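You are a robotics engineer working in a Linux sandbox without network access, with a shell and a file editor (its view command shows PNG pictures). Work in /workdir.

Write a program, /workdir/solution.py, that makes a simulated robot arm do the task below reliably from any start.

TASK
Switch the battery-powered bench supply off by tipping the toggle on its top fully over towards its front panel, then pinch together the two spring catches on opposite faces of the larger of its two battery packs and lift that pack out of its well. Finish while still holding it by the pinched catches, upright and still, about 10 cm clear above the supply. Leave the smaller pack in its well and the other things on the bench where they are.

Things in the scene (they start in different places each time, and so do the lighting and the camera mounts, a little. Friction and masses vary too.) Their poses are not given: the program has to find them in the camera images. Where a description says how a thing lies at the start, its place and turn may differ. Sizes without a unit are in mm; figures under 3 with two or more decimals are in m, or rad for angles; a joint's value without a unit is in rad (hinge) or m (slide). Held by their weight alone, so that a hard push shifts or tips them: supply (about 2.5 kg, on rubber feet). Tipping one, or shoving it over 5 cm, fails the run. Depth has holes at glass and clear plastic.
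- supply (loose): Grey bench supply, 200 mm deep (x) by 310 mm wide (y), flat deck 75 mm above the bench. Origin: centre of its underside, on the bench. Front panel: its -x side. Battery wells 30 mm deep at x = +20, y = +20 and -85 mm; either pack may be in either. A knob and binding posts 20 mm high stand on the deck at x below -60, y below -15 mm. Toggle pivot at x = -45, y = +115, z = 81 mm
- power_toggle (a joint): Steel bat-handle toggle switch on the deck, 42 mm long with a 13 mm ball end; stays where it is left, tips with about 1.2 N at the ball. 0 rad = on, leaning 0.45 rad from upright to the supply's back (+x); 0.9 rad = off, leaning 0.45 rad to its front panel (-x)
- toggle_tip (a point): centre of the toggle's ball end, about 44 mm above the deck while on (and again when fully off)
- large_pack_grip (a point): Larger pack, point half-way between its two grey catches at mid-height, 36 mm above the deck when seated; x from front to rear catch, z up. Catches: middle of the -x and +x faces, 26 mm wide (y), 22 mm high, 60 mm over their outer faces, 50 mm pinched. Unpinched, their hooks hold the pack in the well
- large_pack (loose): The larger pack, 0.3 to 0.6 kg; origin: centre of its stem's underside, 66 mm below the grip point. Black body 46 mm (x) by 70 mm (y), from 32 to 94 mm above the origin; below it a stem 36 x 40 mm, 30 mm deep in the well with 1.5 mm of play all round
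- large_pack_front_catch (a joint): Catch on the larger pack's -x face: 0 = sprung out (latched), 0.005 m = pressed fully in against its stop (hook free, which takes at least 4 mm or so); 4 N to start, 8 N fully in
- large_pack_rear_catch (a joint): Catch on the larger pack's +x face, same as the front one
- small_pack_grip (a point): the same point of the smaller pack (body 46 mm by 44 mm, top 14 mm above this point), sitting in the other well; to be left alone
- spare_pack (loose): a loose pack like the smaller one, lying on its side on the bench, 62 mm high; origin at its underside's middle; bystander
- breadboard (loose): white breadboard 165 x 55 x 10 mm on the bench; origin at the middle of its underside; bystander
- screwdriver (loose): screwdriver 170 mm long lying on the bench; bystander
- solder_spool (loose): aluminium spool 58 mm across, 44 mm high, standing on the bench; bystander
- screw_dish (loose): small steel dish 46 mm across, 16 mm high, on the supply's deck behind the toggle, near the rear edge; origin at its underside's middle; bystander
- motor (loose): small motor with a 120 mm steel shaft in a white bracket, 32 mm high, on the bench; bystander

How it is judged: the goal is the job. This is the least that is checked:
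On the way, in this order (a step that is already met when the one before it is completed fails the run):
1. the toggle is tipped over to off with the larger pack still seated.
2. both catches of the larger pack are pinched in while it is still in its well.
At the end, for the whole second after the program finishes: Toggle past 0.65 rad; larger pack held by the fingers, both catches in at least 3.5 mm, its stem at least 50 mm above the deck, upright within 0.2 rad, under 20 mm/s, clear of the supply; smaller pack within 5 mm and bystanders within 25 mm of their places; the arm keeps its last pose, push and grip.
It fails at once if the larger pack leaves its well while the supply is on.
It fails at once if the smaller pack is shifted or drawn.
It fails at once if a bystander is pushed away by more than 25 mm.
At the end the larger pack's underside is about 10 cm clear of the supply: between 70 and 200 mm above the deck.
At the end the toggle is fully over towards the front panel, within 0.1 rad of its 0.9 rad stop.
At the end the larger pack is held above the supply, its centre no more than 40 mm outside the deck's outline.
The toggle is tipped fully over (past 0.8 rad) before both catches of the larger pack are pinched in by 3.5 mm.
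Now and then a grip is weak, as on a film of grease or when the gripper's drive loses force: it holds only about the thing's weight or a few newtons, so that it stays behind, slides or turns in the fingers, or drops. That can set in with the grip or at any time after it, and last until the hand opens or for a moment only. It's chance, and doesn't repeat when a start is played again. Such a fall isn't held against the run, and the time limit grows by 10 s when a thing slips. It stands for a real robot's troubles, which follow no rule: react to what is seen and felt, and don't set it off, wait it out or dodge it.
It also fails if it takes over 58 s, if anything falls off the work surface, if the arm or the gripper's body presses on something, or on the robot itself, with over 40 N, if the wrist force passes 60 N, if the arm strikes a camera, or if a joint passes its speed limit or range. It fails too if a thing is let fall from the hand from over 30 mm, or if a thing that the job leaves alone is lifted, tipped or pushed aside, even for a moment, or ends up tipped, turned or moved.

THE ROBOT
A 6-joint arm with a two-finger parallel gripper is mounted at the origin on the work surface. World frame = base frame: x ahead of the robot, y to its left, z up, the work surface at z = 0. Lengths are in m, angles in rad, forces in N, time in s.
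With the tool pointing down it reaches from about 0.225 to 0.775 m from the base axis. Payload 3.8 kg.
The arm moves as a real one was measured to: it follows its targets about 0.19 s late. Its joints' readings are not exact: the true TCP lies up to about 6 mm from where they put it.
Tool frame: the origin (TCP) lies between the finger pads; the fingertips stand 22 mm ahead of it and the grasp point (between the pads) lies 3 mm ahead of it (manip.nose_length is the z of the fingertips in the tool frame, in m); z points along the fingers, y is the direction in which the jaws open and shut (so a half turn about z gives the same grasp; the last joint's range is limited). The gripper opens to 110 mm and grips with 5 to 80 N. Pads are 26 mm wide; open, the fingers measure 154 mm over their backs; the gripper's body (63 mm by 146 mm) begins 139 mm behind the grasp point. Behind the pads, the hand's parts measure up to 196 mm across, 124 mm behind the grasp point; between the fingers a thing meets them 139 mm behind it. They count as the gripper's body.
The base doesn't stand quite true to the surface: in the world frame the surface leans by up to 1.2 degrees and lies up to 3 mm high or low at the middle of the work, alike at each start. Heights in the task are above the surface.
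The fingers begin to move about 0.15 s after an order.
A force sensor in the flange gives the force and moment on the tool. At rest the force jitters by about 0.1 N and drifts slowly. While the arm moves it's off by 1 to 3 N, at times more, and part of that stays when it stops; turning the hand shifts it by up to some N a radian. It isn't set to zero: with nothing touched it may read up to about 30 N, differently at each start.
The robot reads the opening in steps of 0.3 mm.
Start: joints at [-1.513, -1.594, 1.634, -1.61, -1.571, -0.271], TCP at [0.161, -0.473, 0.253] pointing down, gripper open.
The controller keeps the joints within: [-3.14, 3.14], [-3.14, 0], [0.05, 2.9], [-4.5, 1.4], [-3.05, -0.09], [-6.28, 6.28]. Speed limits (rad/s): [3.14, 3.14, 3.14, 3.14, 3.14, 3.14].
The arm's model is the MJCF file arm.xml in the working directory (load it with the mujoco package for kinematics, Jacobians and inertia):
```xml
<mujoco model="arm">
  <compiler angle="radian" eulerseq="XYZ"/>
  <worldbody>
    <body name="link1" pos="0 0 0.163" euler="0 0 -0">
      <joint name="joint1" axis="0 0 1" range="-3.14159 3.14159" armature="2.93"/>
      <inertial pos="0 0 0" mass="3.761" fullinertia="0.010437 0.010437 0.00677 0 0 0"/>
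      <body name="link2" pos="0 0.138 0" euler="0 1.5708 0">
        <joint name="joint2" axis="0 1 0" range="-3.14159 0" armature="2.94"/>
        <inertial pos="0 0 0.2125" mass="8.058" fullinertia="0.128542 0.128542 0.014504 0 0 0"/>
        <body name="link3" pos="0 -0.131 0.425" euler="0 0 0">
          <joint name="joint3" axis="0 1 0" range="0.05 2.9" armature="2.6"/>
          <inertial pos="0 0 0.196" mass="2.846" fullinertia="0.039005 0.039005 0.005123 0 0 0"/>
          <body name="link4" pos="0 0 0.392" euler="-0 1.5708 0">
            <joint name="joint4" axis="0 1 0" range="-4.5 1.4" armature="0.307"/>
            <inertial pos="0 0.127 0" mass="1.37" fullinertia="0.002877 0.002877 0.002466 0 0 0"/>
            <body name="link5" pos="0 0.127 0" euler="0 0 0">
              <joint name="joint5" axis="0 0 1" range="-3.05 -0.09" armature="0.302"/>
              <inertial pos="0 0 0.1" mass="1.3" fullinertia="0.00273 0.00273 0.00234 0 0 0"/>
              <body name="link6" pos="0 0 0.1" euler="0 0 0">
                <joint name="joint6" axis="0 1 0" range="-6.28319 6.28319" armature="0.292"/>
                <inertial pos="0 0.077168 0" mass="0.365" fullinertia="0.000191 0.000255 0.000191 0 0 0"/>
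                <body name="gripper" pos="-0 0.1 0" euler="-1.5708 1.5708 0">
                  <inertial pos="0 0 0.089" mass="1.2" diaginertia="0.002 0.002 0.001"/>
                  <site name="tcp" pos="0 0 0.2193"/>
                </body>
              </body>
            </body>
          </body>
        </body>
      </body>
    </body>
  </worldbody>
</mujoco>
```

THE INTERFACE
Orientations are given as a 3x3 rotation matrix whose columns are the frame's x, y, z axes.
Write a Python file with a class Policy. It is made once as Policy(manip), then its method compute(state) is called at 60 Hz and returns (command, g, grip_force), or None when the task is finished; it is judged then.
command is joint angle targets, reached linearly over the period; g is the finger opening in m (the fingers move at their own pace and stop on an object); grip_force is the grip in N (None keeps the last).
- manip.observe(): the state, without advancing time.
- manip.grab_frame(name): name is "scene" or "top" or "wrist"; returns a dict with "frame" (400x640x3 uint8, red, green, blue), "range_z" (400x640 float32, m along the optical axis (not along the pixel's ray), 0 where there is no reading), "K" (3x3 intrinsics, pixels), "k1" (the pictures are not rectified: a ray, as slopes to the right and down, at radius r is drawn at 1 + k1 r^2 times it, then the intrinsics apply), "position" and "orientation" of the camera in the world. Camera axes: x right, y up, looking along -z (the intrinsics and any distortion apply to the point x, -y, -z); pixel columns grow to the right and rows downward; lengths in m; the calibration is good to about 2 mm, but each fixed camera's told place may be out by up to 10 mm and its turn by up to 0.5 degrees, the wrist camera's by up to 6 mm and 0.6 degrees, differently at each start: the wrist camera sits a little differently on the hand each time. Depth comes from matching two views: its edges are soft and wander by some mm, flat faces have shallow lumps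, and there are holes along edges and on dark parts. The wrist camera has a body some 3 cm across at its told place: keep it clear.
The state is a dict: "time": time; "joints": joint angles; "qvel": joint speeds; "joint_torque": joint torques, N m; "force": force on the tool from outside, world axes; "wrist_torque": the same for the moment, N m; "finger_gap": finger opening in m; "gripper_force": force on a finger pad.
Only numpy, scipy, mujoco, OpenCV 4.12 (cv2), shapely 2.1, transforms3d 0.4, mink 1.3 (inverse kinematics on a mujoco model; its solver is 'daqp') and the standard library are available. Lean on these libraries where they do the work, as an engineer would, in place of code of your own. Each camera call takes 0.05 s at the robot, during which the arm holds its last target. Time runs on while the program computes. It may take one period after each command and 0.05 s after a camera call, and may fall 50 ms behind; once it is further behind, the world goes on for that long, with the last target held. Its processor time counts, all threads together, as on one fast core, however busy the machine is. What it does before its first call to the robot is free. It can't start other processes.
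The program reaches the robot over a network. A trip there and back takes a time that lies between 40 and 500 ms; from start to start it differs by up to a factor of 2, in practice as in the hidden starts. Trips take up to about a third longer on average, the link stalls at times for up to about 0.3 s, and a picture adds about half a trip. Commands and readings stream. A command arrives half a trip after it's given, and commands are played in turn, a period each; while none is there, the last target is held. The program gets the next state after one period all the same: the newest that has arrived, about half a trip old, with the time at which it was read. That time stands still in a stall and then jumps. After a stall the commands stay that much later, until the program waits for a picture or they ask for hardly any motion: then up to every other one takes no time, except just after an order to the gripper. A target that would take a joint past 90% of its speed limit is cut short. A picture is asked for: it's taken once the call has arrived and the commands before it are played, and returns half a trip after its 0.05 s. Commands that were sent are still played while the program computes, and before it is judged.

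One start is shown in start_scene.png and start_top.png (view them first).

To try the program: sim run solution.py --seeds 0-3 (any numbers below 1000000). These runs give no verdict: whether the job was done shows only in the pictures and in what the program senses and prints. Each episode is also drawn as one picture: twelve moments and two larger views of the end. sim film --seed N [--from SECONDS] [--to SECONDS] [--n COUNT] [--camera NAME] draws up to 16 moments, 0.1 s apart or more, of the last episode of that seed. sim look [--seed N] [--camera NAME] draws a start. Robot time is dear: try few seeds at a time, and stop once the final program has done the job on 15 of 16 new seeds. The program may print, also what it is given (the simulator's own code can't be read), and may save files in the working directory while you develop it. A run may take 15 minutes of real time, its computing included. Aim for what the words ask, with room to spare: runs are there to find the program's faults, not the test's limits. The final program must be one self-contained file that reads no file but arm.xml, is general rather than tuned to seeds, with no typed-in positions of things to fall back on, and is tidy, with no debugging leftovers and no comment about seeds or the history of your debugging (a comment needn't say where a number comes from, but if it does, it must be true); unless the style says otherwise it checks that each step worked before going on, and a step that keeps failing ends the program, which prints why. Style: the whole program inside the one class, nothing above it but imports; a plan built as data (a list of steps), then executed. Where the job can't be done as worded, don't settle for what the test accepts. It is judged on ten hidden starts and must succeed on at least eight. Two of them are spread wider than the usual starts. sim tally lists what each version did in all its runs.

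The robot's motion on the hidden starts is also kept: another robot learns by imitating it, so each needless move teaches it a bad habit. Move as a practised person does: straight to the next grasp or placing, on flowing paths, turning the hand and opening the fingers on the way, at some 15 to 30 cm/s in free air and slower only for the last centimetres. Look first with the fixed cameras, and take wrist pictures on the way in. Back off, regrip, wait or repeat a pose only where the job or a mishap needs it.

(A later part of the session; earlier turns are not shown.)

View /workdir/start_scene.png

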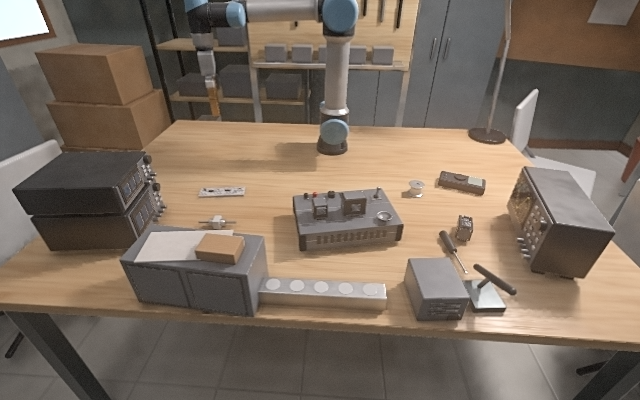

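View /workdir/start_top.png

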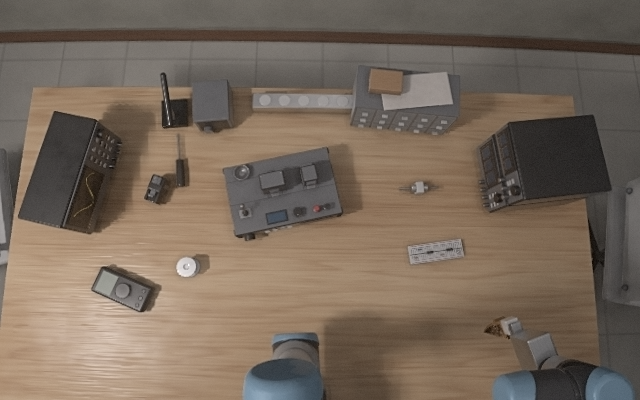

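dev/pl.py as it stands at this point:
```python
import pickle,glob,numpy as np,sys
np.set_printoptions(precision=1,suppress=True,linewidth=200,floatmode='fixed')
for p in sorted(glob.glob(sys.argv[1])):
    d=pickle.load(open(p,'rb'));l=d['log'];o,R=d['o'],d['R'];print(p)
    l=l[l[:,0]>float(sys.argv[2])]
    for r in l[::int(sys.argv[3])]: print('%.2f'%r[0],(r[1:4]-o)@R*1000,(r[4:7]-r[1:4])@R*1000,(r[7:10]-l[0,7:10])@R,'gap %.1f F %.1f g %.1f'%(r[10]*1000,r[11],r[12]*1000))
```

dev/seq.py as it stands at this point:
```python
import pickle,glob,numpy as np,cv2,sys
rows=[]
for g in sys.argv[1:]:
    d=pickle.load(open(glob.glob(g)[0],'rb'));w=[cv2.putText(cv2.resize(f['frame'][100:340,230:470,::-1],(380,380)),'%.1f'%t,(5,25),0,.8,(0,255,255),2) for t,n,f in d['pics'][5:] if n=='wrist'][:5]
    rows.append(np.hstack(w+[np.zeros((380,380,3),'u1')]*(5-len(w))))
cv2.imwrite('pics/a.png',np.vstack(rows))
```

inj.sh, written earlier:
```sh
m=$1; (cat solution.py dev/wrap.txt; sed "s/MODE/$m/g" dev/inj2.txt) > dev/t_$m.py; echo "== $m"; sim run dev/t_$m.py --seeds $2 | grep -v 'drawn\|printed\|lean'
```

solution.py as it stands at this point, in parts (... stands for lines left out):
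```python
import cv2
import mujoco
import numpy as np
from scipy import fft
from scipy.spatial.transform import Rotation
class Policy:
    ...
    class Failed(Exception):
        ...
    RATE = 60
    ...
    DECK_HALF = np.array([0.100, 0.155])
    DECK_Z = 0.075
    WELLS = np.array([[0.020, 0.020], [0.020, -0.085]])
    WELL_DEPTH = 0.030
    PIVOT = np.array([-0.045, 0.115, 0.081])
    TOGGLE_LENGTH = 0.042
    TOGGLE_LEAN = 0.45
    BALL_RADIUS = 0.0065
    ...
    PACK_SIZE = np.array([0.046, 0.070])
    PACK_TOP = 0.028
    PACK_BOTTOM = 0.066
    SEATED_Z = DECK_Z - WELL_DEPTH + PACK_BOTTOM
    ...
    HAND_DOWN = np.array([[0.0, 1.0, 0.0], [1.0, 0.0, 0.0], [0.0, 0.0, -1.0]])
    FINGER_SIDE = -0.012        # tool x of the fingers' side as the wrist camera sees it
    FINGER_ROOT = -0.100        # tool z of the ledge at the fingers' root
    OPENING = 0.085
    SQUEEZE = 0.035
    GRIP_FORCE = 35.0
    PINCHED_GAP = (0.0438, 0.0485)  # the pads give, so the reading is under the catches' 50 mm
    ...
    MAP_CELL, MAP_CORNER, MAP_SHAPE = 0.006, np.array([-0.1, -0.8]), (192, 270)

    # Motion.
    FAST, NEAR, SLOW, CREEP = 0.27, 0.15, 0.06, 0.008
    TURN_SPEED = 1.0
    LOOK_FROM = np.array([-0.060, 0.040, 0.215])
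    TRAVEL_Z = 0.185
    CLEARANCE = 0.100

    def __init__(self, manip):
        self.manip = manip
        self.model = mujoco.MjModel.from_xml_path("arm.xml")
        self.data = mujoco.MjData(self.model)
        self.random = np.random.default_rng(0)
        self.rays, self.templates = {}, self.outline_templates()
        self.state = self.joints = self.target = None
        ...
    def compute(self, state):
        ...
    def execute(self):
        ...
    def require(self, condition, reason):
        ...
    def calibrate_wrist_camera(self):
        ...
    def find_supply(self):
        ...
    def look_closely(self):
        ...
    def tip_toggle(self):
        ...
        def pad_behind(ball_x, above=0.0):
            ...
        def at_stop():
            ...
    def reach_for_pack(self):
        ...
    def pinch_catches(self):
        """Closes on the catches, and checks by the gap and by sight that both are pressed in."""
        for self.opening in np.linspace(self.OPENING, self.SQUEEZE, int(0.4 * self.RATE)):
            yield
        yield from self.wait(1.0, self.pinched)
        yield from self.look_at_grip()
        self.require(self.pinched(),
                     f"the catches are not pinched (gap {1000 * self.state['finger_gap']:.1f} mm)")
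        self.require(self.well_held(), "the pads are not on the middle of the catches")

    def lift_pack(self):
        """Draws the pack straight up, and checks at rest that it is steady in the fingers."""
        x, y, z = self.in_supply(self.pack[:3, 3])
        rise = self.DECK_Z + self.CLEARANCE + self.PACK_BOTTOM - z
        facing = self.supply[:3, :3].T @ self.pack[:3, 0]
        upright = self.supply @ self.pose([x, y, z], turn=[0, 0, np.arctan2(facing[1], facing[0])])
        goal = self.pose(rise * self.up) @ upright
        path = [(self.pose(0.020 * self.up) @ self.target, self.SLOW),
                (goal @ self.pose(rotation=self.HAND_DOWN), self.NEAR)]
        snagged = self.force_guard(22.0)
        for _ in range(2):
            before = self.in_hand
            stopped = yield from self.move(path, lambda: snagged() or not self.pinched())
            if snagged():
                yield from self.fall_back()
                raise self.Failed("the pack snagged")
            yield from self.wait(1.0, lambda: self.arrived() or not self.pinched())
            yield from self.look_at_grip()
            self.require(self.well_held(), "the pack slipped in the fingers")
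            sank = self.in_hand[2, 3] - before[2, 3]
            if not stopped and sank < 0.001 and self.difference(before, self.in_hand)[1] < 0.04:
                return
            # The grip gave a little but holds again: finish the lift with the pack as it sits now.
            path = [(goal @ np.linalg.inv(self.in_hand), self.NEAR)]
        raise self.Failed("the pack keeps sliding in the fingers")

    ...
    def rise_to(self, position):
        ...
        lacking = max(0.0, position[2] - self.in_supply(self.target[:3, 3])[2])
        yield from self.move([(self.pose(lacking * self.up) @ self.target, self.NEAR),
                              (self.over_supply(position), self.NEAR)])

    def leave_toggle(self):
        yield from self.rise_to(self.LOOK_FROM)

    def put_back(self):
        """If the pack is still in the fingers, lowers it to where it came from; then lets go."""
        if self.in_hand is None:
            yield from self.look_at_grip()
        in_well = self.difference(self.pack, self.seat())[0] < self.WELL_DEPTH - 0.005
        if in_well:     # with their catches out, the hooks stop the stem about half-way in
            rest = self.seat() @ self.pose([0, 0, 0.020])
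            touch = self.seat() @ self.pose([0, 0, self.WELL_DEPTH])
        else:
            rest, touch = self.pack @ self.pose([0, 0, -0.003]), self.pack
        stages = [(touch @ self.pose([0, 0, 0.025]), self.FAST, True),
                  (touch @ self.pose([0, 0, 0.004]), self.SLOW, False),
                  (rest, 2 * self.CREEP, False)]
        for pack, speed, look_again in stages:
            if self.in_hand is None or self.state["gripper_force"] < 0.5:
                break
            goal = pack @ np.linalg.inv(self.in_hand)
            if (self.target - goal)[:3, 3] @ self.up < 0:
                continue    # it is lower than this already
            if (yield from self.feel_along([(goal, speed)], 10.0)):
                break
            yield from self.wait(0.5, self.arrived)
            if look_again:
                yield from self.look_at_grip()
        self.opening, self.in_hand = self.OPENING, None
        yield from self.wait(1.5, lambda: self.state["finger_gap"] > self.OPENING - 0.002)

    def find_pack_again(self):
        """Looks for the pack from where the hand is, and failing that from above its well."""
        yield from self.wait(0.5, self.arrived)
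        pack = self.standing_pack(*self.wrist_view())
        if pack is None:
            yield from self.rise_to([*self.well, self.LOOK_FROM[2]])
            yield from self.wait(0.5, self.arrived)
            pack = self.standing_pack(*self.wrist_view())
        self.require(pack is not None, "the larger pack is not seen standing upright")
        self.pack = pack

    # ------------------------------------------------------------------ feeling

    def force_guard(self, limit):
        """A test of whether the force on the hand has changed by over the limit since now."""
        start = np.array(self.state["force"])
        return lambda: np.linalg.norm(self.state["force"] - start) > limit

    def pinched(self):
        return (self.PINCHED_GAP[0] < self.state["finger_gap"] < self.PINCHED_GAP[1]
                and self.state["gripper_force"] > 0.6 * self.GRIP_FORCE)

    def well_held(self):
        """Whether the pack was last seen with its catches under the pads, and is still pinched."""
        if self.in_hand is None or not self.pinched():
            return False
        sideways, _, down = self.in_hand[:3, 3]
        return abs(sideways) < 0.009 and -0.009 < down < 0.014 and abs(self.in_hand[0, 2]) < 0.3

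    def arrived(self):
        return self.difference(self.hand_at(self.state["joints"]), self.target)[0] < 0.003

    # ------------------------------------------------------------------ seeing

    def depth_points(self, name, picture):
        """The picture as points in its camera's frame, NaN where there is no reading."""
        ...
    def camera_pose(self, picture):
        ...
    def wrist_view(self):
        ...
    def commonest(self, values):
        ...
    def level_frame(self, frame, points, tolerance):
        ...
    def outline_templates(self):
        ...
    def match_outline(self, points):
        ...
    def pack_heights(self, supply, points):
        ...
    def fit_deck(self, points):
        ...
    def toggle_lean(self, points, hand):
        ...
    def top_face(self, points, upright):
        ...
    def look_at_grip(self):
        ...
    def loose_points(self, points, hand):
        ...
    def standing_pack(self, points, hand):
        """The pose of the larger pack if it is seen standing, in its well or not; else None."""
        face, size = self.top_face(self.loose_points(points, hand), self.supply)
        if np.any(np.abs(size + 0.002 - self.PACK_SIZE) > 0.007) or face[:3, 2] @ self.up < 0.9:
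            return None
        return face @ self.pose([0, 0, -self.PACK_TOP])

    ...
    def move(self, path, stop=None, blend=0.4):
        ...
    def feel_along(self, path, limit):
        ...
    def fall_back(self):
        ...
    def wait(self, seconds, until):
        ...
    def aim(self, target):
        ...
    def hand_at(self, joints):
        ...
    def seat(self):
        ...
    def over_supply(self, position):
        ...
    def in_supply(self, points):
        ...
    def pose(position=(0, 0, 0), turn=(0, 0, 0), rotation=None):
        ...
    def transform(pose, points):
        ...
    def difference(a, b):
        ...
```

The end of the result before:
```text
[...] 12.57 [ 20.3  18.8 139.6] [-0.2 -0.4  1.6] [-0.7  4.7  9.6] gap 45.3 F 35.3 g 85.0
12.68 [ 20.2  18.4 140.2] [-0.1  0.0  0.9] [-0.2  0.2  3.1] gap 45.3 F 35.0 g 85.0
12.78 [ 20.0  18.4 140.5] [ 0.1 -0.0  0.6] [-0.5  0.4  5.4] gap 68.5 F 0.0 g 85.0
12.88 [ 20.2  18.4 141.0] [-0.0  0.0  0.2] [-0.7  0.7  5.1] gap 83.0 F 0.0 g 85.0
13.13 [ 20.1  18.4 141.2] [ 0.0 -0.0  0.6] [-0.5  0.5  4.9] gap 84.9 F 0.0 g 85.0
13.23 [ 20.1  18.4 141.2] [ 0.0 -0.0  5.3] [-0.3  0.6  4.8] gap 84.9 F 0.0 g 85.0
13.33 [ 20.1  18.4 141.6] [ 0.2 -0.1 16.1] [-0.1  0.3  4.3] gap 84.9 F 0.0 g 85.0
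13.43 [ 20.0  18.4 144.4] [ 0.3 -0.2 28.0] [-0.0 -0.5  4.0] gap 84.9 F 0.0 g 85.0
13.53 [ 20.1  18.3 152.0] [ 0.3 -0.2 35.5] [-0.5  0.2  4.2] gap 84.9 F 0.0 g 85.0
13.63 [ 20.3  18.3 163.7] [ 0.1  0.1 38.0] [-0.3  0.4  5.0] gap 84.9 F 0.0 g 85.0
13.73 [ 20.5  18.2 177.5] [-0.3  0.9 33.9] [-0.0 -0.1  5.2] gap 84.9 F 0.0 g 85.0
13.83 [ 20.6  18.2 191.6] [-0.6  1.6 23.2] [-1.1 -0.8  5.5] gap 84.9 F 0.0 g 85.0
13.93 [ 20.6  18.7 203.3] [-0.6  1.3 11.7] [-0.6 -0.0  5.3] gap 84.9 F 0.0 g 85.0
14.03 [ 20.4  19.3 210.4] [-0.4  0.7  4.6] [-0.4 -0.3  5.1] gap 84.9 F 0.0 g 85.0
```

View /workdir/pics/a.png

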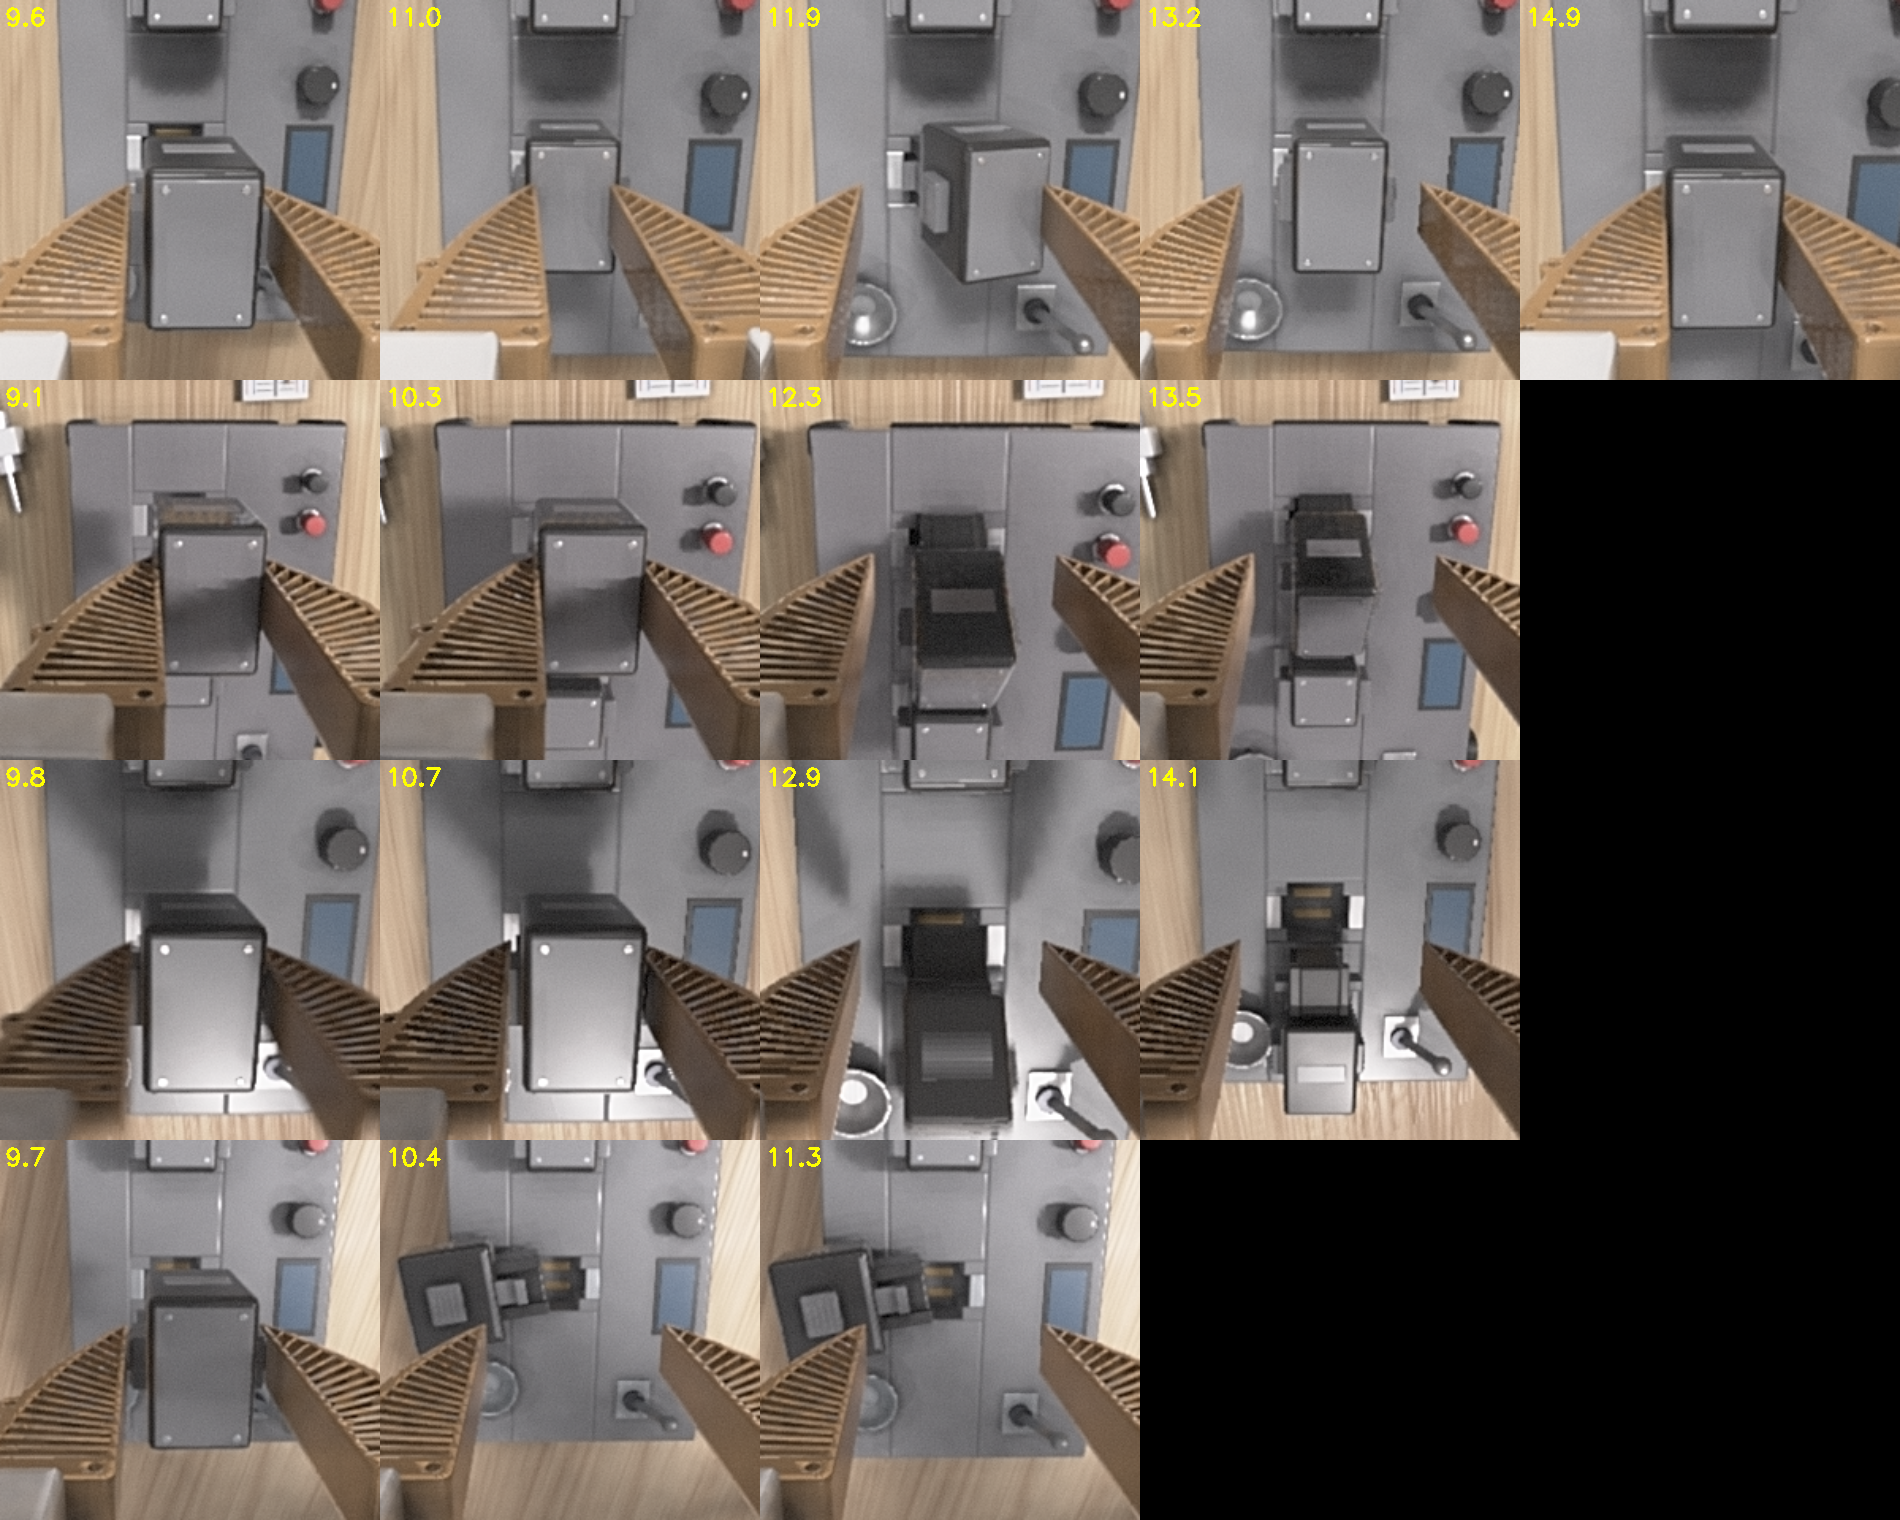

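```bash
cd /workdir; python - <<'E'
s=open('solution.py').read()
def between(a,b,new):
    global s
    i=s.index(a);j=s.index(b,i);s=s[:i]+new+s[j:]
def rep(a,b):
    global s
    assert s.count(a)==1,a
    s=s.replace(a,b)
between('    def put_back','    def find_pack_again','''    def put_back(self):
        """If the pack is still in the fingers, lowers it to where it came from; then lets go."""
        in_well = self.difference(self.pack, self.seat())[0] < self.WELL_DEPTH - 0.005
        depth = self.SEATED_Z + self.WELL_DEPTH - self.in_supply(self.pack[:3, 3])[2]
        at_deck = self.pose(in_well * depth * self.up) @ self.pack  # stem level with the deck

        # Fast only while the fingertips would miss the pack if it fell out of them.
        safe = self.PACK_TOP + self.manip.nose_length + 0.003
        hover = at_deck @ self.pose([0, 0, safe], rotation=self.HAND_DOWN)
        if self.holding() and (self.target - hover)[:3, 3] @ self.up > 0:
            yield from self.lower(hover, self.FAST)
        if self.holding():
            yield from self.look_at_grip()

        # The stem has little play: where it meets the rim, feel for the well beside that spot.
        for shift in self.WELL_SEARCH if in_well else self.WELL_SEARCH[:1]:
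            if self.in_hand is None or not self.holding():
                break
            over, into = (at_deck @ self.pose([*shift, z]) @ np.linalg.inv(self.in_hand)
                          for z in (0.003, -0.008))
            height = (self.target - into)[:3, 3] @ self.up
            if height < 0.003:
                break
            if height > 0.011 or any(shift):
                yield from self.lower(over, self.SLOW)
            if not (yield from self.lower(into, 1.5 * self.CREEP)):
                break
        self.opening, self.in_hand = self.OPENING, None
        yield from self.wait(1.5, lambda: self.state["finger_gap"] > self.OPENING - 0.002)

    def lower(self, goal, speed):
        """Carries the pack to a goal unless it is lost on the way. Returns whether it was blocked."""
        start = self.state["force"] @ self.up

        def blocked():
            return self.state["force"] @ self.up - start > 10.0

        def interrupted():
            return blocked() or not self.holding()

        yield from self.move([(goal, speed)], interrupted, blend=0.25)
        yield from self.wait(0.5, lambda: interrupted() or self.arrived(0.001))
        result = blocked()
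        if result:
            yield from self.fall_back()
        return result

''')
rep('''    def well_held(self):
        """Whether the pack was last seen with its catches under the pads, and is still pinched."""''','''    def holding(self):
        return self.state["gripper_force"] > 0.5 and self.state["finger_gap"] > self.SQUEEZE + 0.003

    def well_held(self, lowest):
        """Whether the pack is pinched and was last seen at most this far below the TCP."""''')
rep("-0.009 < down < 0.014","-0.009 < down < lowest")
rep('''        self.require(self.well_held(), "the pads are not on the middle of the catches")
''','''        self.require(self.well_held(0.009), "the pads are not on the middle of the catches")
        self.pack = self.target @ self.in_hand
''')
rep('''            self.require(self.well_held(), "the pack slipped in the fingers")
''','''            self.require(self.well_held(self.manip.nose_length), "the pack slipped in the fingers")
''')
rep('''                (goal @ self.pose(rotation=self.HAND_DOWN), self.NEAR)]''','''                (goal @ np.linalg.inv(self.in_hand), self.NEAR)]''')
rep('''    def arrived(self):
        return self.difference(self.hand_at(self.state["joints"]), self.target)[0] < 0.003''','''    def arrived(self, tolerance=0.003):
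        return self.difference(self.hand_at(self.state["joints"]), self.target)[0] < tolerance''')
rep("    CLEARANCE = 0.100\n","    CLEARANCE = 0.100\n    WELL_SEARCH = [(0, 0), (0, 0.002), (0, -0.002), (0.002, 0), (-0.002, 0)]\n")
open('solution.py','w').write(s)
E
python - <<'E'
s=open('/workdir/dev/inj2.txt').read()
s=s.replace("'fade':.19,","'fade':.19,'miss':.19,").replace("('weak','fade')","('weak','fade','miss')")
s=s.replace("        s.n+=1\n","        s.n+=1\n        if mode=='miss' and s.n==1: s.pack=s.pack@s.pose([0,.0025,0])\n")
open('/workdir/dev/inj2.txt','w').write(s)
E
bash dev/inj.sh slide 30-31; bash dev/inj.sh fade 32-33; bash dev/inj.sh miss 34
```

```text
== slide
seed 30: ran (16.02 s)
  peaks (forces smoothed over 0.04 s; joint_speed as a share of its limit): {'wrist_N': 7.5, 'joint_speed': 0.28}
    held (array([0.3, 0. , 0.9]), -0.007) gap 45.3 F 35 t 8.1167 z 111
    held (array([0.3, 0. , 0.9]), -0.004) gap 55.7 F 5 t 9.6 z 236
    9.8 s: step 'lift' failed: the pack slipped in the fingers
    standing (array([ 24.1,  41.1, 126.8]), array([ 0.049,  0.39 , -0.04 ]))
    held (array([ 2. ,  0. , -0.7]), -0.003) gap 45.6 F 35 t 12.5917 z 127
    held (array([ 1.3,  0. , -0.6]), 0.001) gap 45.6 F 35 t 14.3917 z 240
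    Done: the supply is off and the larger pack is held above it.
    /workdir/data/islide_581_24.pkl yaw 0.05 [0.02 0.02]
seed 31: ran (15.35 s)
  peaks (forces smoothed over 0.04 s; joint_speed as a share of its limit): {'wrist_N': 11.77, 'joint_speed': 0.25}
    held (array([ 1.8,  0. , -1.6]), -0.006) gap 45.3 F 35 t 7.4917 z 111
    held None gap 34.9 F 0 t 9.1333 z 239
    9.5 s: step 'lift' failed: the pack slipped in the fingers
    standing (array([ 21.8, -84.2, 128.3]), array([ 0.003,  0.   , -0.   ]))
    held (array([ 1.1,  0. , -0. ]), -0.005) gap 45.3 F 35 t 12.0 z 128
    held (array([ 1.1,  0. , -0. ]), -0.004) gap 45.3 F 35 t 13.825 z 241
    Done: the supply is off and the larger pack is held above it.
    /workdir/data/islide_571_-186.pkl yaw -0.03 [ 0.02  -0.085]
2 run
== fade
seed 32: ran (17.97 s)
  peaks (forces smoothed over 0.04 s; joint_speed as a share of its limit): {'wrist_N': 9.85, 'joint_speed': 0.26}
    held (array([1.5, 0. , 0. ]), -0.007) gap 45.3 F 35 t 8.4583 z 111
    held (array([1.7, 0. , 0.9]), -0.004) gap 57.1 F 5 t 9.7917 z 202
    10.0 s: step 'lift' failed: the pack slipped in the fingers
    held (array([1.6, 0. , 0.9]), -0.003) gap 56.2 F 5 t 10.45 z 194
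    standing (array([ 21.1,  21.5, 127.2]), array([ 0.005, -0.006,  0.   ]))
    held (array([0.2, 0. , 0.6]), 0.0) gap 45.3 F 35 t 14.7417 z 127
    held (array([0.3, 0. , 0.6]), -0.0) gap 45.3 F 35 t 16.4333 z 242
    Done: the supply is off and the larger pack is held above it.
    /workdir/data/ifade_630_-87.pkl yaw -0.12 [0.02 0.02]
seed 33: ran (18.41 s)
  peaks (forces smoothed over 0.04 s; joint_speed as a share of its limit): {'wrist_N': 6.69, 'joint_speed': 0.33}
    held (array([ 1.9,  0. , -0.4]), -0.005) gap 45.3 F 35 t 8.7083 z 111
    held (array([2.1, 0. , 0.7]), -0.002) gap 56.5 F 5 t 9.9833 z 205
    10.2 s: step 'lift' failed: the pack slipped in the fingers
    held (array([2. , 0. , 0.8]), -0.001) gap 56.2 F 5 t 10.7083 z 194
    standing (array([ 21.4, -83.5, 127.5]), array([ 0.005, -0.005,  0.   ]))
    held (array([1. , 0. , 0.4]), 0.001) gap 45.3 F 35 t 15.1 z 128
    held (array([0. , 0. , 0.4]), 0.001) gap 45.3 F 35 t 16.8333 z 241
    Done: the supply is off and the larger pack is held above it.
    /workdir/data/ifade_490_119.pkl yaw -0.16 [ 0.02  -0.085]
2 run
== miss
seed 34: ran (21.24 s)
  peaks (forces smoothed over 0.04 s; joint_speed as a share of its limit): {'wrist_N': 12.06, 'joint_speed': 0.29}
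    held (array([ 0.3,  0. , -0.8]), -0.005) gap 45.3 F 35 t 8.05 z 111
    held (array([-0.2,  0. ,  0.2]), -0.003) gap 56.5 F 5 t 9.3417 z 210
    9.6 s: step 'lift' failed: the pack slipped in the fingers
    held (array([0.2, 0. , 0.2]), -0.004) gap 56.2 F 5 t 10.1833 z 194
    standing None
    standing None
    Giving up: no way to recover from step 'lift': the larger pack is not seen standing upright
    /workdir/data/imiss_489_68.pkl yaw 0.09 [0.02 0.02]
1 run
```

```bash
cd /workdir; python dev/pl.py 'data/imiss_489*' 10.4 8; python dev/seq.py 'data/imiss_489*' 'data/islide_581*'
```

View /workdir/pics/a.png

```text
data/imiss_489_68.pkl
10.43 [ 19.6  22.5 193.7] [ 0.3 -0.0  0.3] [0.0 0.0 0.0] gap 56.2 F 5.0 g 35.0
10.56 [ 19.6  22.6 193.6] [ 0.2 -0.0 -2.1] [ 0.1 -0.2  0.1] gap 56.2 F 5.0 g 35.0
10.69 [ 19.7  22.6 193.5] [ 0.2 -0.0 -9.5] [-0.0  0.0  0.3] gap 56.2 F 5.0 g 35.0
10.82 [ 19.7  22.6 191.1] [  0.2  -0.0 -15.1] [0.1 0.3 0.8] gap 56.2 F 5.0 g 35.0
10.96 [ 19.7  22.6 185.1] [  0.2  -0.0 -17.1] [0.6 0.2 0.5] gap 56.2 F 5.0 g 35.0
11.09 [ 19.7  22.6 177.6] [  0.2  -0.0 -17.6] [-0.1  0.2  0.5] gap 56.2 F 5.0 g 35.0
11.22 [ 19.7  22.6 169.7] [  0.2  -0.0 -17.7] [-1.3 -0.1  0.2] gap 56.2 F 5.0 g 35.0
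11.36 [ 19.7  22.6 161.8] [  0.2  -0.0 -16.5] [-0.3 -0.1  0.2] gap 56.2 F 5.0 g 35.0
11.49 [ 19.7  22.6 153.8] [ 0.2 -0.0 -9.6] [-0.8  0.2 -0.2] gap 56.2 F 5.0 g 35.0
11.62 [ 19.6  22.6 147.4] [ 0.3 -0.1 -3.2] [-0.8 -0.7 -0.2] gap 56.2 F 5.0 g 35.0
11.76 [ 19.6  22.6 144.7] [ 0.3 -0.1 -0.5] [-0.5 -0.0 -0.2] gap 56.2 F 5.0 g 35.0
11.89 [ 19.6  22.6 144.0] [ 0.3 -0.1 -0.6] [ 0.1 -0.2  0.1] gap 56.2 F 5.0 g 35.0
12.03 [ 19.6  22.6 143.8] [ 0.3 -0.0 -2.0] [ 0.3  0.0 -0.2] gap 56.2 F 5.0 g 35.0
12.16 [ 19.6  22.6 143.1] [ 0.3 -0.0 -2.9] [-0.3  0.2  0.3] gap 56.2 F 5.0 g 35.0
12.29 [ 19.8  22.5 141.9] [ 0.1  0.1 -3.4] [-0.8 -1.7  5.7] gap 56.5 F 5.0 g 35.0
12.43 [ 20.3  22.1 141.1] [-0.3  0.2  0.2] [-1.2 -3.9 13.8] gap 56.8 F 5.0 g 35.0
12.56 [ 20.4  22.0 139.9] [-0.4  1.0  2.4] [-1.3 -5.0 14.2] gap 56.8 F 5.0 g 35.0
12.69 [ 20.1  22.1 140.6] [-0.2  2.4  3.6] [-0.8 -1.5  3.7] gap 56.5 F 5.0 g 35.0
12.82 [ 19.7  23.0 141.6] [0.2 1.6 2.6] [-0.4 -0.3 -0.5] gap 56.2 F 5.0 g 35.0
12.96 [ 19.7  24.1 143.1] [0.2 0.5 1.1] [ 0.1  0.1 -0.5] gap 56.2 F 5.0 g 35.0
13.09 [ 19.6  24.5 143.6] [0.2 0.1 0.4] [-0.1 -0.7 -0.4] gap 56.2 F 5.0 g 35.0
13.22 [ 19.6  24.6 143.7] [ 0.3 -0.0 -1.0] [ 0.0 -0.2 -0.0] gap 56.2 F 5.0 g 35.0
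13.36 [ 19.6  24.6 143.6] [ 0.3 -0.0 -2.4] [-0.5  0.0  0.2] gap 56.2 F 5.0 g 35.0
13.49 [ 19.6  24.6 142.6] [ 0.3 -0.0 -3.0] [-0.2 -0.1 -0.3] gap 56.2 F 5.0 g 35.0
13.62 [ 19.6  24.6 141.2] [ 0.3 -0.0 -3.2] [ 0.2 -0.3  0.3] gap 56.5 F 5.0 g 35.0
13.76 [ 20.0  24.4 140.1] [-0.1  0.2 -3.4] [-0.5 -2.7  9.7] gap 56.5 F 5.0 g 35.0
13.88 [ 20.4  24.1 139.3] [-0.3  0.2  0.9] [-1.7 -3.7 14.5] gap 56.8 F 5.0 g 35.0
14.03 [ 20.2  24.0 138.7] [-0.3 -2.0  4.0] [-1.8 -3.0 10.1] gap 56.8 F 5.0 g 35.0
14.16 [ 19.8  24.2 139.5] [ 0.1 -3.6  4.7] [-0.4  0.3 -0.3] gap 56.2 F 5.0 g 35.0
14.29 [ 19.7  22.6 141.5] [ 0.2 -2.1  2.7] [-0.2 -0.5 -0.2] gap 56.2 F 5.0 g 35.0
14.43 [ 19.7  21.2 143.1] [ 0.2 -0.6  1.0] [-0.1 -0.1  0.0] gap 56.2 F 5.0 g 35.0
14.55 [ 19.6  20.8 143.6] [ 0.2 -0.2  0.3] [-0.0 -0.0  0.1] gap 56.2 F 5.0 g 35.0
14.69 [ 19.6  20.7 143.7] [ 0.3 -0.1 -1.2] [0.1 0.0 0.2] gap 56.2 F 5.0 g 35.0
14.82 [ 19.6  20.6 143.5] [ 0.3 -0.0 -2.5] [0.4 0.5 0.2] gap 56.2 F 5.0 g 35.0
14.95 [ 19.6  20.6 142.5] [ 0.3 -0.0 -3.1] [-0.2 -0.1  0.5] gap 56.2 F 5.0 g 35.0
15.09 [ 19.6  20.6 141.0] [ 0.3 -0.0 -3.2] [ 0.2 -0.2  0.1] gap 56.2 F 5.0 g 35.0
15.21 [ 19.6  20.6 139.7] [ 0.3 -0.0 -3.5] [ 0.3 -0.5  0.2] gap 56.2 F 5.0 g 35.0
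15.21 [ 19.6  20.6 139.7] [ 0.3 -0.0 -5.1] [ 0.3 -0.5  0.2] gap 56.2 F 5.0 g 35.0
15.49 [ 20.3  20.1 138.0] [-0.2  0.3 -2.1] [-1.4 -4.1 14.1] gap 56.8 F 5.0 g 35.0
15.62 [ 20.4  20.0 137.7] [-0.0  0.3  0.7] [-1.2 -4.2 13.9] gap 56.8 F 5.0 g 35.0
15.76 [ 20.4  19.9 136.7] [1.1 2.1 6.0] [-1.4 -5.0 13.8] gap 56.8 F 5.0 g 35.0
15.89 [ 20.4  19.9 135.5] [1.5 2.7 8.7] [-1.6 -5.0 13.6] gap 56.8 F 5.0 g 35.0
16.02 [ 20.0  20.2 136.6] [1.9 2.4 7.6] [-0.5 -0.0  0.4] gap 56.2 F 5.0 g 35.0
16.16 [ 20.4  21.0 139.1] [1.5 1.6 5.1] [-0.4 -0.3 -0.2] gap 56.2 F 5.0 g 35.0
16.29 [ 21.3  22.0 142.2] [0.6 0.5 2.0] [-0.3  0.1 -0.2] gap 56.2 F 5.0 g 35.0
16.43 [ 21.5  22.5 143.4] [0.4 0.1 0.8] [-0.3 -0.4 -0.4] gap 56.2 F 5.0 g 35.0
16.56 [ 21.6  22.6 143.7] [ 0.3 -0.0 -0.2] [-0.4 -0.3 -0.1] gap 56.2 F 5.0 g 35.0
16.69 [ 21.6  22.6 143.7] [ 0.3 -0.0 -1.7] [-0.5 -0.3 -0.3] gap 56.2 F 5.0 g 35.0
16.82 [ 21.6  22.6 143.2] [ 0.3 -0.0 -2.8] [-0.1 -0.3 -0.3] gap 56.2 F 5.0 g 35.0
16.96 [ 21.6  22.6 141.9] [ 0.3 -0.0 -3.1] [-0.2  0.3  0.3] gap 56.2 F 5.0 g 35.0
17.09 [ 21.6  22.6 140.4] [ 0.3 -0.0 -3.2] [-0.2  0.1  0.2] gap 56.2 F 5.0 g 35.0
17.23 [ 21.6  22.6 138.8] [ 0.3 -0.0 -3.2] [ 0.0 -0.1  0.5] gap 56.2 F 5.0 g 35.0
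17.36 [ 21.6  22.7 137.2] [ 0.3 -0.0 -3.2] [-0.4  0.5  0.1] gap 56.2 F 5.0 g 35.0
17.40 [ 21.6  22.7 136.7] [ 0.3 -0.0 -3.5] [-0.9  0.1  0.9] gap 56.2 F 5.0 g 35.0
17.62 [ 22.3  22.1 135.4] [-0.1  0.2  0.1] [-2.1 -4.4 13.7] gap 56.8 F 5.0 g 35.0
17.76 [ 22.4  22.0 134.9] [-0.2  0.2  0.8] [-2.3 -4.7 13.7] gap 56.8 F 5.0 g 85.0
17.89 [ 22.3  21.9 134.4] [-0.2  0.3  1.3] [-2.2 -4.2 13.9] gap 53.2 F 6.6 g 85.0
18.02 [ 22.3  22.1 135.1] [-0.1  0.1  0.6] [ 0.3 -1.1  3.0] gap 45.3 F 35.0 g 85.0
18.16 [ 22.2  22.2 135.4] [ 0.0 -0.0  0.2] [0.1 0.1 4.4] gap 76.7 F 0.0 g 85.0
18.62 [ 22.2  22.2 135.7] [-0.0 -0.0  0.2] [ 0.2 -0.2  4.5] gap 84.9 F 0.0 g 85.0
18.75 [ 22.2  22.2 135.7] [-0.0 -0.0  5.3] [-0.1 -0.0  4.5] gap 84.9 F 0.0 g 85.0
18.88 [ 22.1  22.2 136.1] [-0.0 -0.0 20.9] [-0.5  0.2  4.2] gap 84.9 F 0.0 g 85.0
19.02 [ 22.0  22.2 140.9] [ 0.0 -0.1 36.0] [-0.1  0.1  3.4] gap 84.9 F 0.0 g 85.0
19.15 [ 22.1  22.2 154.0] [-0.2 -0.1 42.7] [ 0.7 -0.1  3.6] gap 84.9 F 0.0 g 85.0
19.28 [ 22.2  22.2 172.0] [-1.3 -1.1 39.2] [-0.3  0.0  4.3] gap 84.9 F 0.0 g 85.0
19.42 [ 22.2  21.9 190.9] [-2.1 -1.9 24.0] [-0.2  0.7  3.3] gap 84.9 F 0.0 g 85.0
19.55 [ 21.5  21.2 205.5] [-1.5 -1.2  9.5] [-0.7 -0.1  4.6] gap 84.9 F 0.0 g 85.0
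19.68 [ 20.6  20.4 212.4] [-0.6 -0.4  2.6] [-0.4 -0.3  4.7] gap 84.9 F 0.0 g 85.0
```

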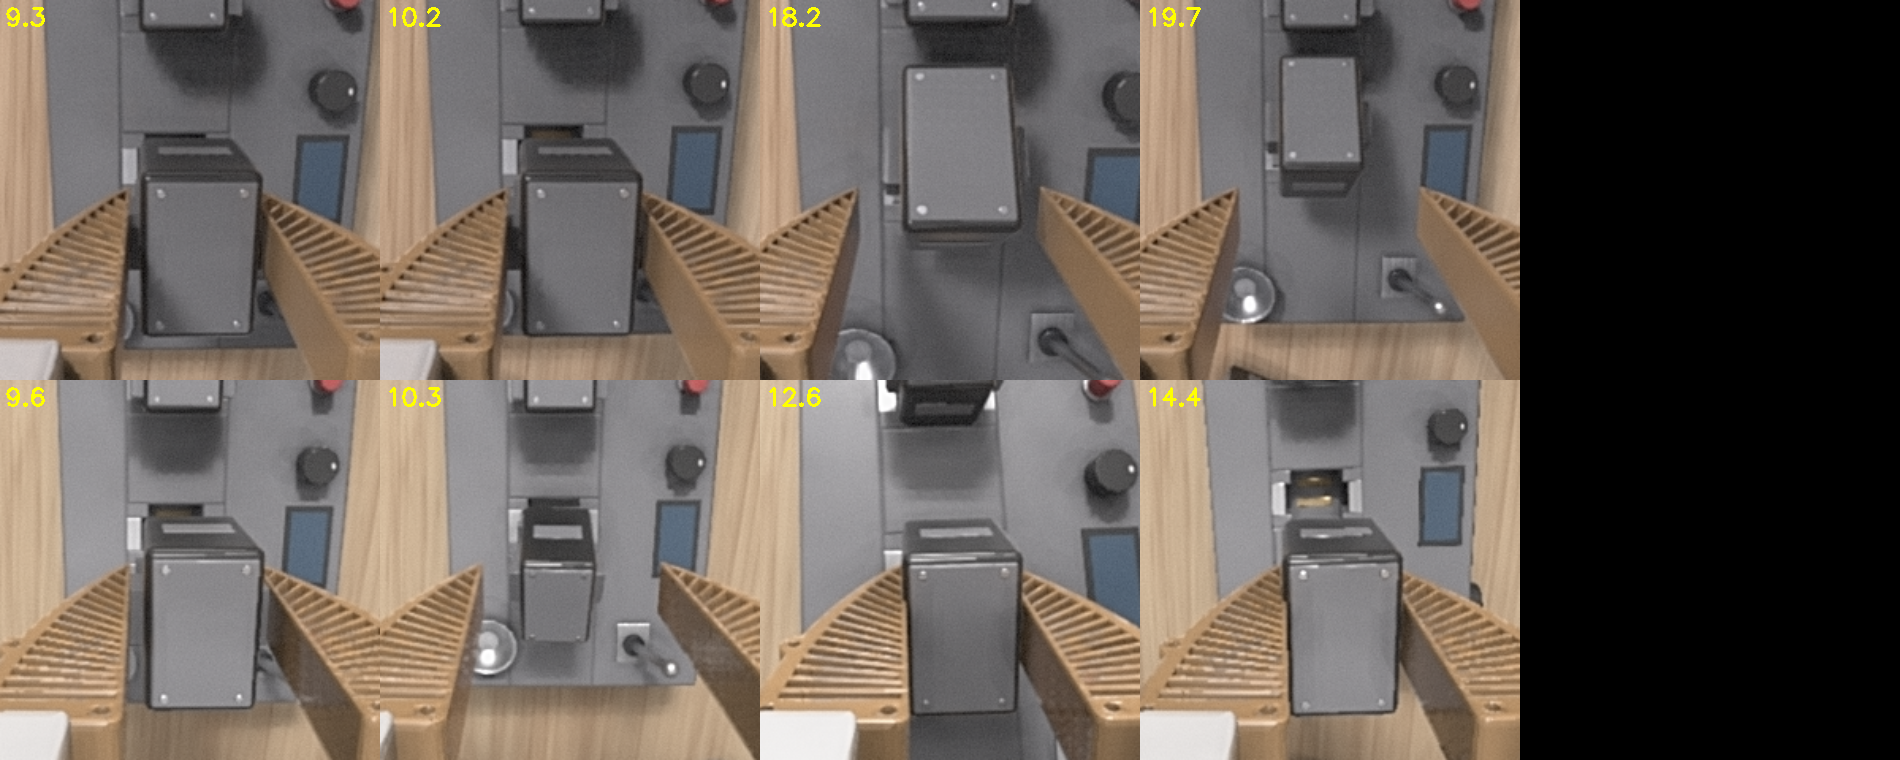

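```bash
cd /workdir; python - <<'E'
s=open('solution.py').read()
def rep(a,b):
    global s
    assert s.count(a)==1,a
    s=s.replace(a,b)
rep('''        if self.holding():
            yield from self.look_at_grip()

''','\n')
rep('''            if self.in_hand is None or not self.holding():
                break
''','''            if self.holding():
                yield from self.look_at_grip()
            if self.in_hand is None or not self.holding():
                break
''')
rep('''        if np.any(np.abs(size + 0.002 - self.PACK_SIZE) > 0.007) or face[:3, 2] @ self.up < 0.9:
''','''        if np.any(np.abs(size + 0.001 - self.PACK_SIZE) > 0.006):
''')
rep("if it is seen standing, in its well or not; else None.","if it is seen standing or leaning, in its well or not; else None.")
rep("the larger pack is not seen standing upright","the larger pack has toppled or is out of sight")
open('solution.py','w').write(s)
E
cat > dev/st.py <<'E'
import numpy as np,sys,pickle,glob
sys.path.insert(0,'.')
from solution import Policy
np.set_printoptions(precision=2,suppress=True)
class M:
    nose_length=.022
    def grab_frame(s,n): return s.f
m=M();P=Policy(m)
for p in sorted(glob.glob('data/i*')):
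    d=pickle.load(open(p,'rb'));P.mount,P.told_mount,P.supply,P.well=d['mount'],d['told'],d['S'],d['well'];l=d['log']
    for t,n,f in d['pics'][5:]:
        g=l[np.searchsorted(l[:,0],t+.1).clip(0,len(l)-1),10]
        if n!='wrist' or g<.074:continue
        m.f=f;P.state=dict(finger_gap=g);v=P.wrist_view();F,sz=P.top_face(P.loose_points(*v),P.supply)
        print(p,t,sz*1000,(np.linalg.inv(P.supply)@F)[:3,2],P.standing_pack(*v) is not None)
E
python dev/st.py;  bash dev/inj.sh miss 34; bash dev/inj.sh weak 36; bash dev/inj.sh behind 37
```

```text
data/i1_462_58.pkl 21.2333 [41. 65.] [ 0. -0.  1.] True
data/i1_501_76.pkl 21.5083 [67. 71.] [0.22 0.27 0.94] False
data/i1_531_94.pkl 21.1333 [41. 64.] [ 0. -0.  1.] True
data/i1_559_-136.pkl 20.975 [66.8 71.6] [ 0.3  -0.05  0.95] False
data/ibehind_562_89.pkl 9.225 [43. 66.] [ 0.   -0.01  1.  ] True
data/idrop_563_-114.pkl 10.2667 [42. 65.] [-0. -0.  1.] True
data/idrop_640_121.pkl 11.4 [42. 66.] [ 0. -0.  1.] True
data/ifade_490_119.pkl 13.825 [43. 67.] [ 0. -0.  1.] True
data/ifade_630_-87.pkl 13.5 [43. 66.] [ 0.   -0.01  1.  ] True
data/ifade_647_-23.pkl 13.375 [42. 66.] [ 0.   -0.01  1.  ] True
data/ilate_484_14.pkl 10.3667 [60.4  72.07] [-0.04 -0.01  1.  ] False
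data/ilate_484_14.pkl 11.3333 [56.06 72.17] [-0.05 -0.02  1.  ] False
data/ilate_489_68.pkl 10.5667 [42. 65.] [ 0. -0.  1.] True
data/ilate_490_119.pkl 11.1333 [43. 65.] [0.   0.04 1.  ] True
data/imiss_489_68.pkl 18.2417 [43. 65.] [-0.   -0.51  0.86] True
data/imiss_489_68.pkl 19.6833 [42. 66.] [-0.   -0.54  0.84] True
data/islide_571_-186.pkl 9.975 [42. 65.] [ 0. -0.  1.] True
data/islide_581_24.pkl 10.325 [42. 62.] [0.05 0.39 0.92] False
data/iweak_598_-108.pkl 9.625 [42. 66.] [ 0.   -0.01  1.  ] True
== miss
seed 34: ran (21.67 s)
  peaks (forces smoothed over 0.04 s; joint_speed as a share of its limit): {'wrist_N': 11.11, 'joint_speed': 0.29}
    held (array([ 0.3,  0. , -0.8]), -0.005) gap 45.3 F 35 t 8.05 z 111
    held (array([-0.2,  0. ,  0.2]), -0.003) gap 56.5 F 5 t 9.3417 z 210
    9.6 s: step 'lift' failed: the pack slipped in the fingers
    held (array([0.2, 0. , 0.2]), -0.004) gap 56.2 F 5 t 10.1833 z 194
    held (array([-0.9,  0. , -1.4]), -0.034) gap 56.5 F 5 t 12.4583 z 142
    held (array([-1.4,  0. , -2.7]), -0.056) gap 56.5 F 5 t 13.9 z 141
    standing (array([ 21.7,  21.1, 128.2]), array([-0.001, -0.006, -0.   ]))
    held (array([0. , 0. , 0.7]), 0.0) gap 45.3 F 35 t 18.0917 z 128
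    held (array([-0.6,  0. ,  0.7]), 0.0) gap 45.3 F 35 t 20.0333 z 242
    Done: the supply is off and the larger pack is held above it.
    /workdir/data/imiss_489_68.pkl yaw 0.09 [0.02 0.02]
1 run
== weak
seed 36: ran (14.68 s)
  peaks (forces smoothed over 0.04 s; joint_speed as a share of its limit): {'wrist_N': 14.21, 'joint_speed': 0.28}
    held (array([1.6, 0. , 0.3]), -0.003) gap 56.5 F 5 t 9.2583 z 111
    9.4 s: step 'pinch' failed: the catches are not pinched (gap 56.5 mm)
    held (array([1.7, 0. , 0.3]), -0.005) gap 56.5 F 5 t 9.4333 z 111
    standing (array([ 21.1, -83.3, 110.7]), array([ 0.002, -0.003,  0.   ]))
    held (array([-0.1,  0. ,  0.1]), -0.002) gap 45.6 F 35 t 11.2083 z 111
    held (array([0.1, 0. , 0.2]), 0.0) gap 45.3 F 35 t 13.15 z 241
    Done: the supply is off and the larger pack is held above it.
    /workdir/data/iweak_562_79.pkl yaw -0.06 [ 0.02  -0.085]
1 run
== behind
seed 37: ran (14.07 s)
  peaks (forces smoothed over 0.04 s; joint_speed as a share of its limit): {'wrist_N': 9.53, 'joint_speed': 0.23}
    held (array([0.1, 0. , 1.9]), -0.004) gap 45.3 F 35 t 8.1583 z 111
    held (array([-0.1,  0. ,  2.8]), -0.004) gap 63.6 F 0 t 8.725 z 122
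    8.9 s: step 'lift' failed: the pack slipped in the fingers
    standing (array([ 21.1, -84.8, 109.5]), array([ 0.001, -0.005,  0.   ]))
    held (array([0.5, 0. , 0.4]), 0.002) gap 45.3 F 35 t 10.65 z 110
    held (array([0. , 0. , 0.5]), 0.002) gap 45.3 F 35 t 12.5 z 241
    Done: the supply is off and the larger pack is held above it.
    /workdir/data/ibehind_641_-46.pkl yaw 0.12 [ 0.02  -0.085]
1 run
```

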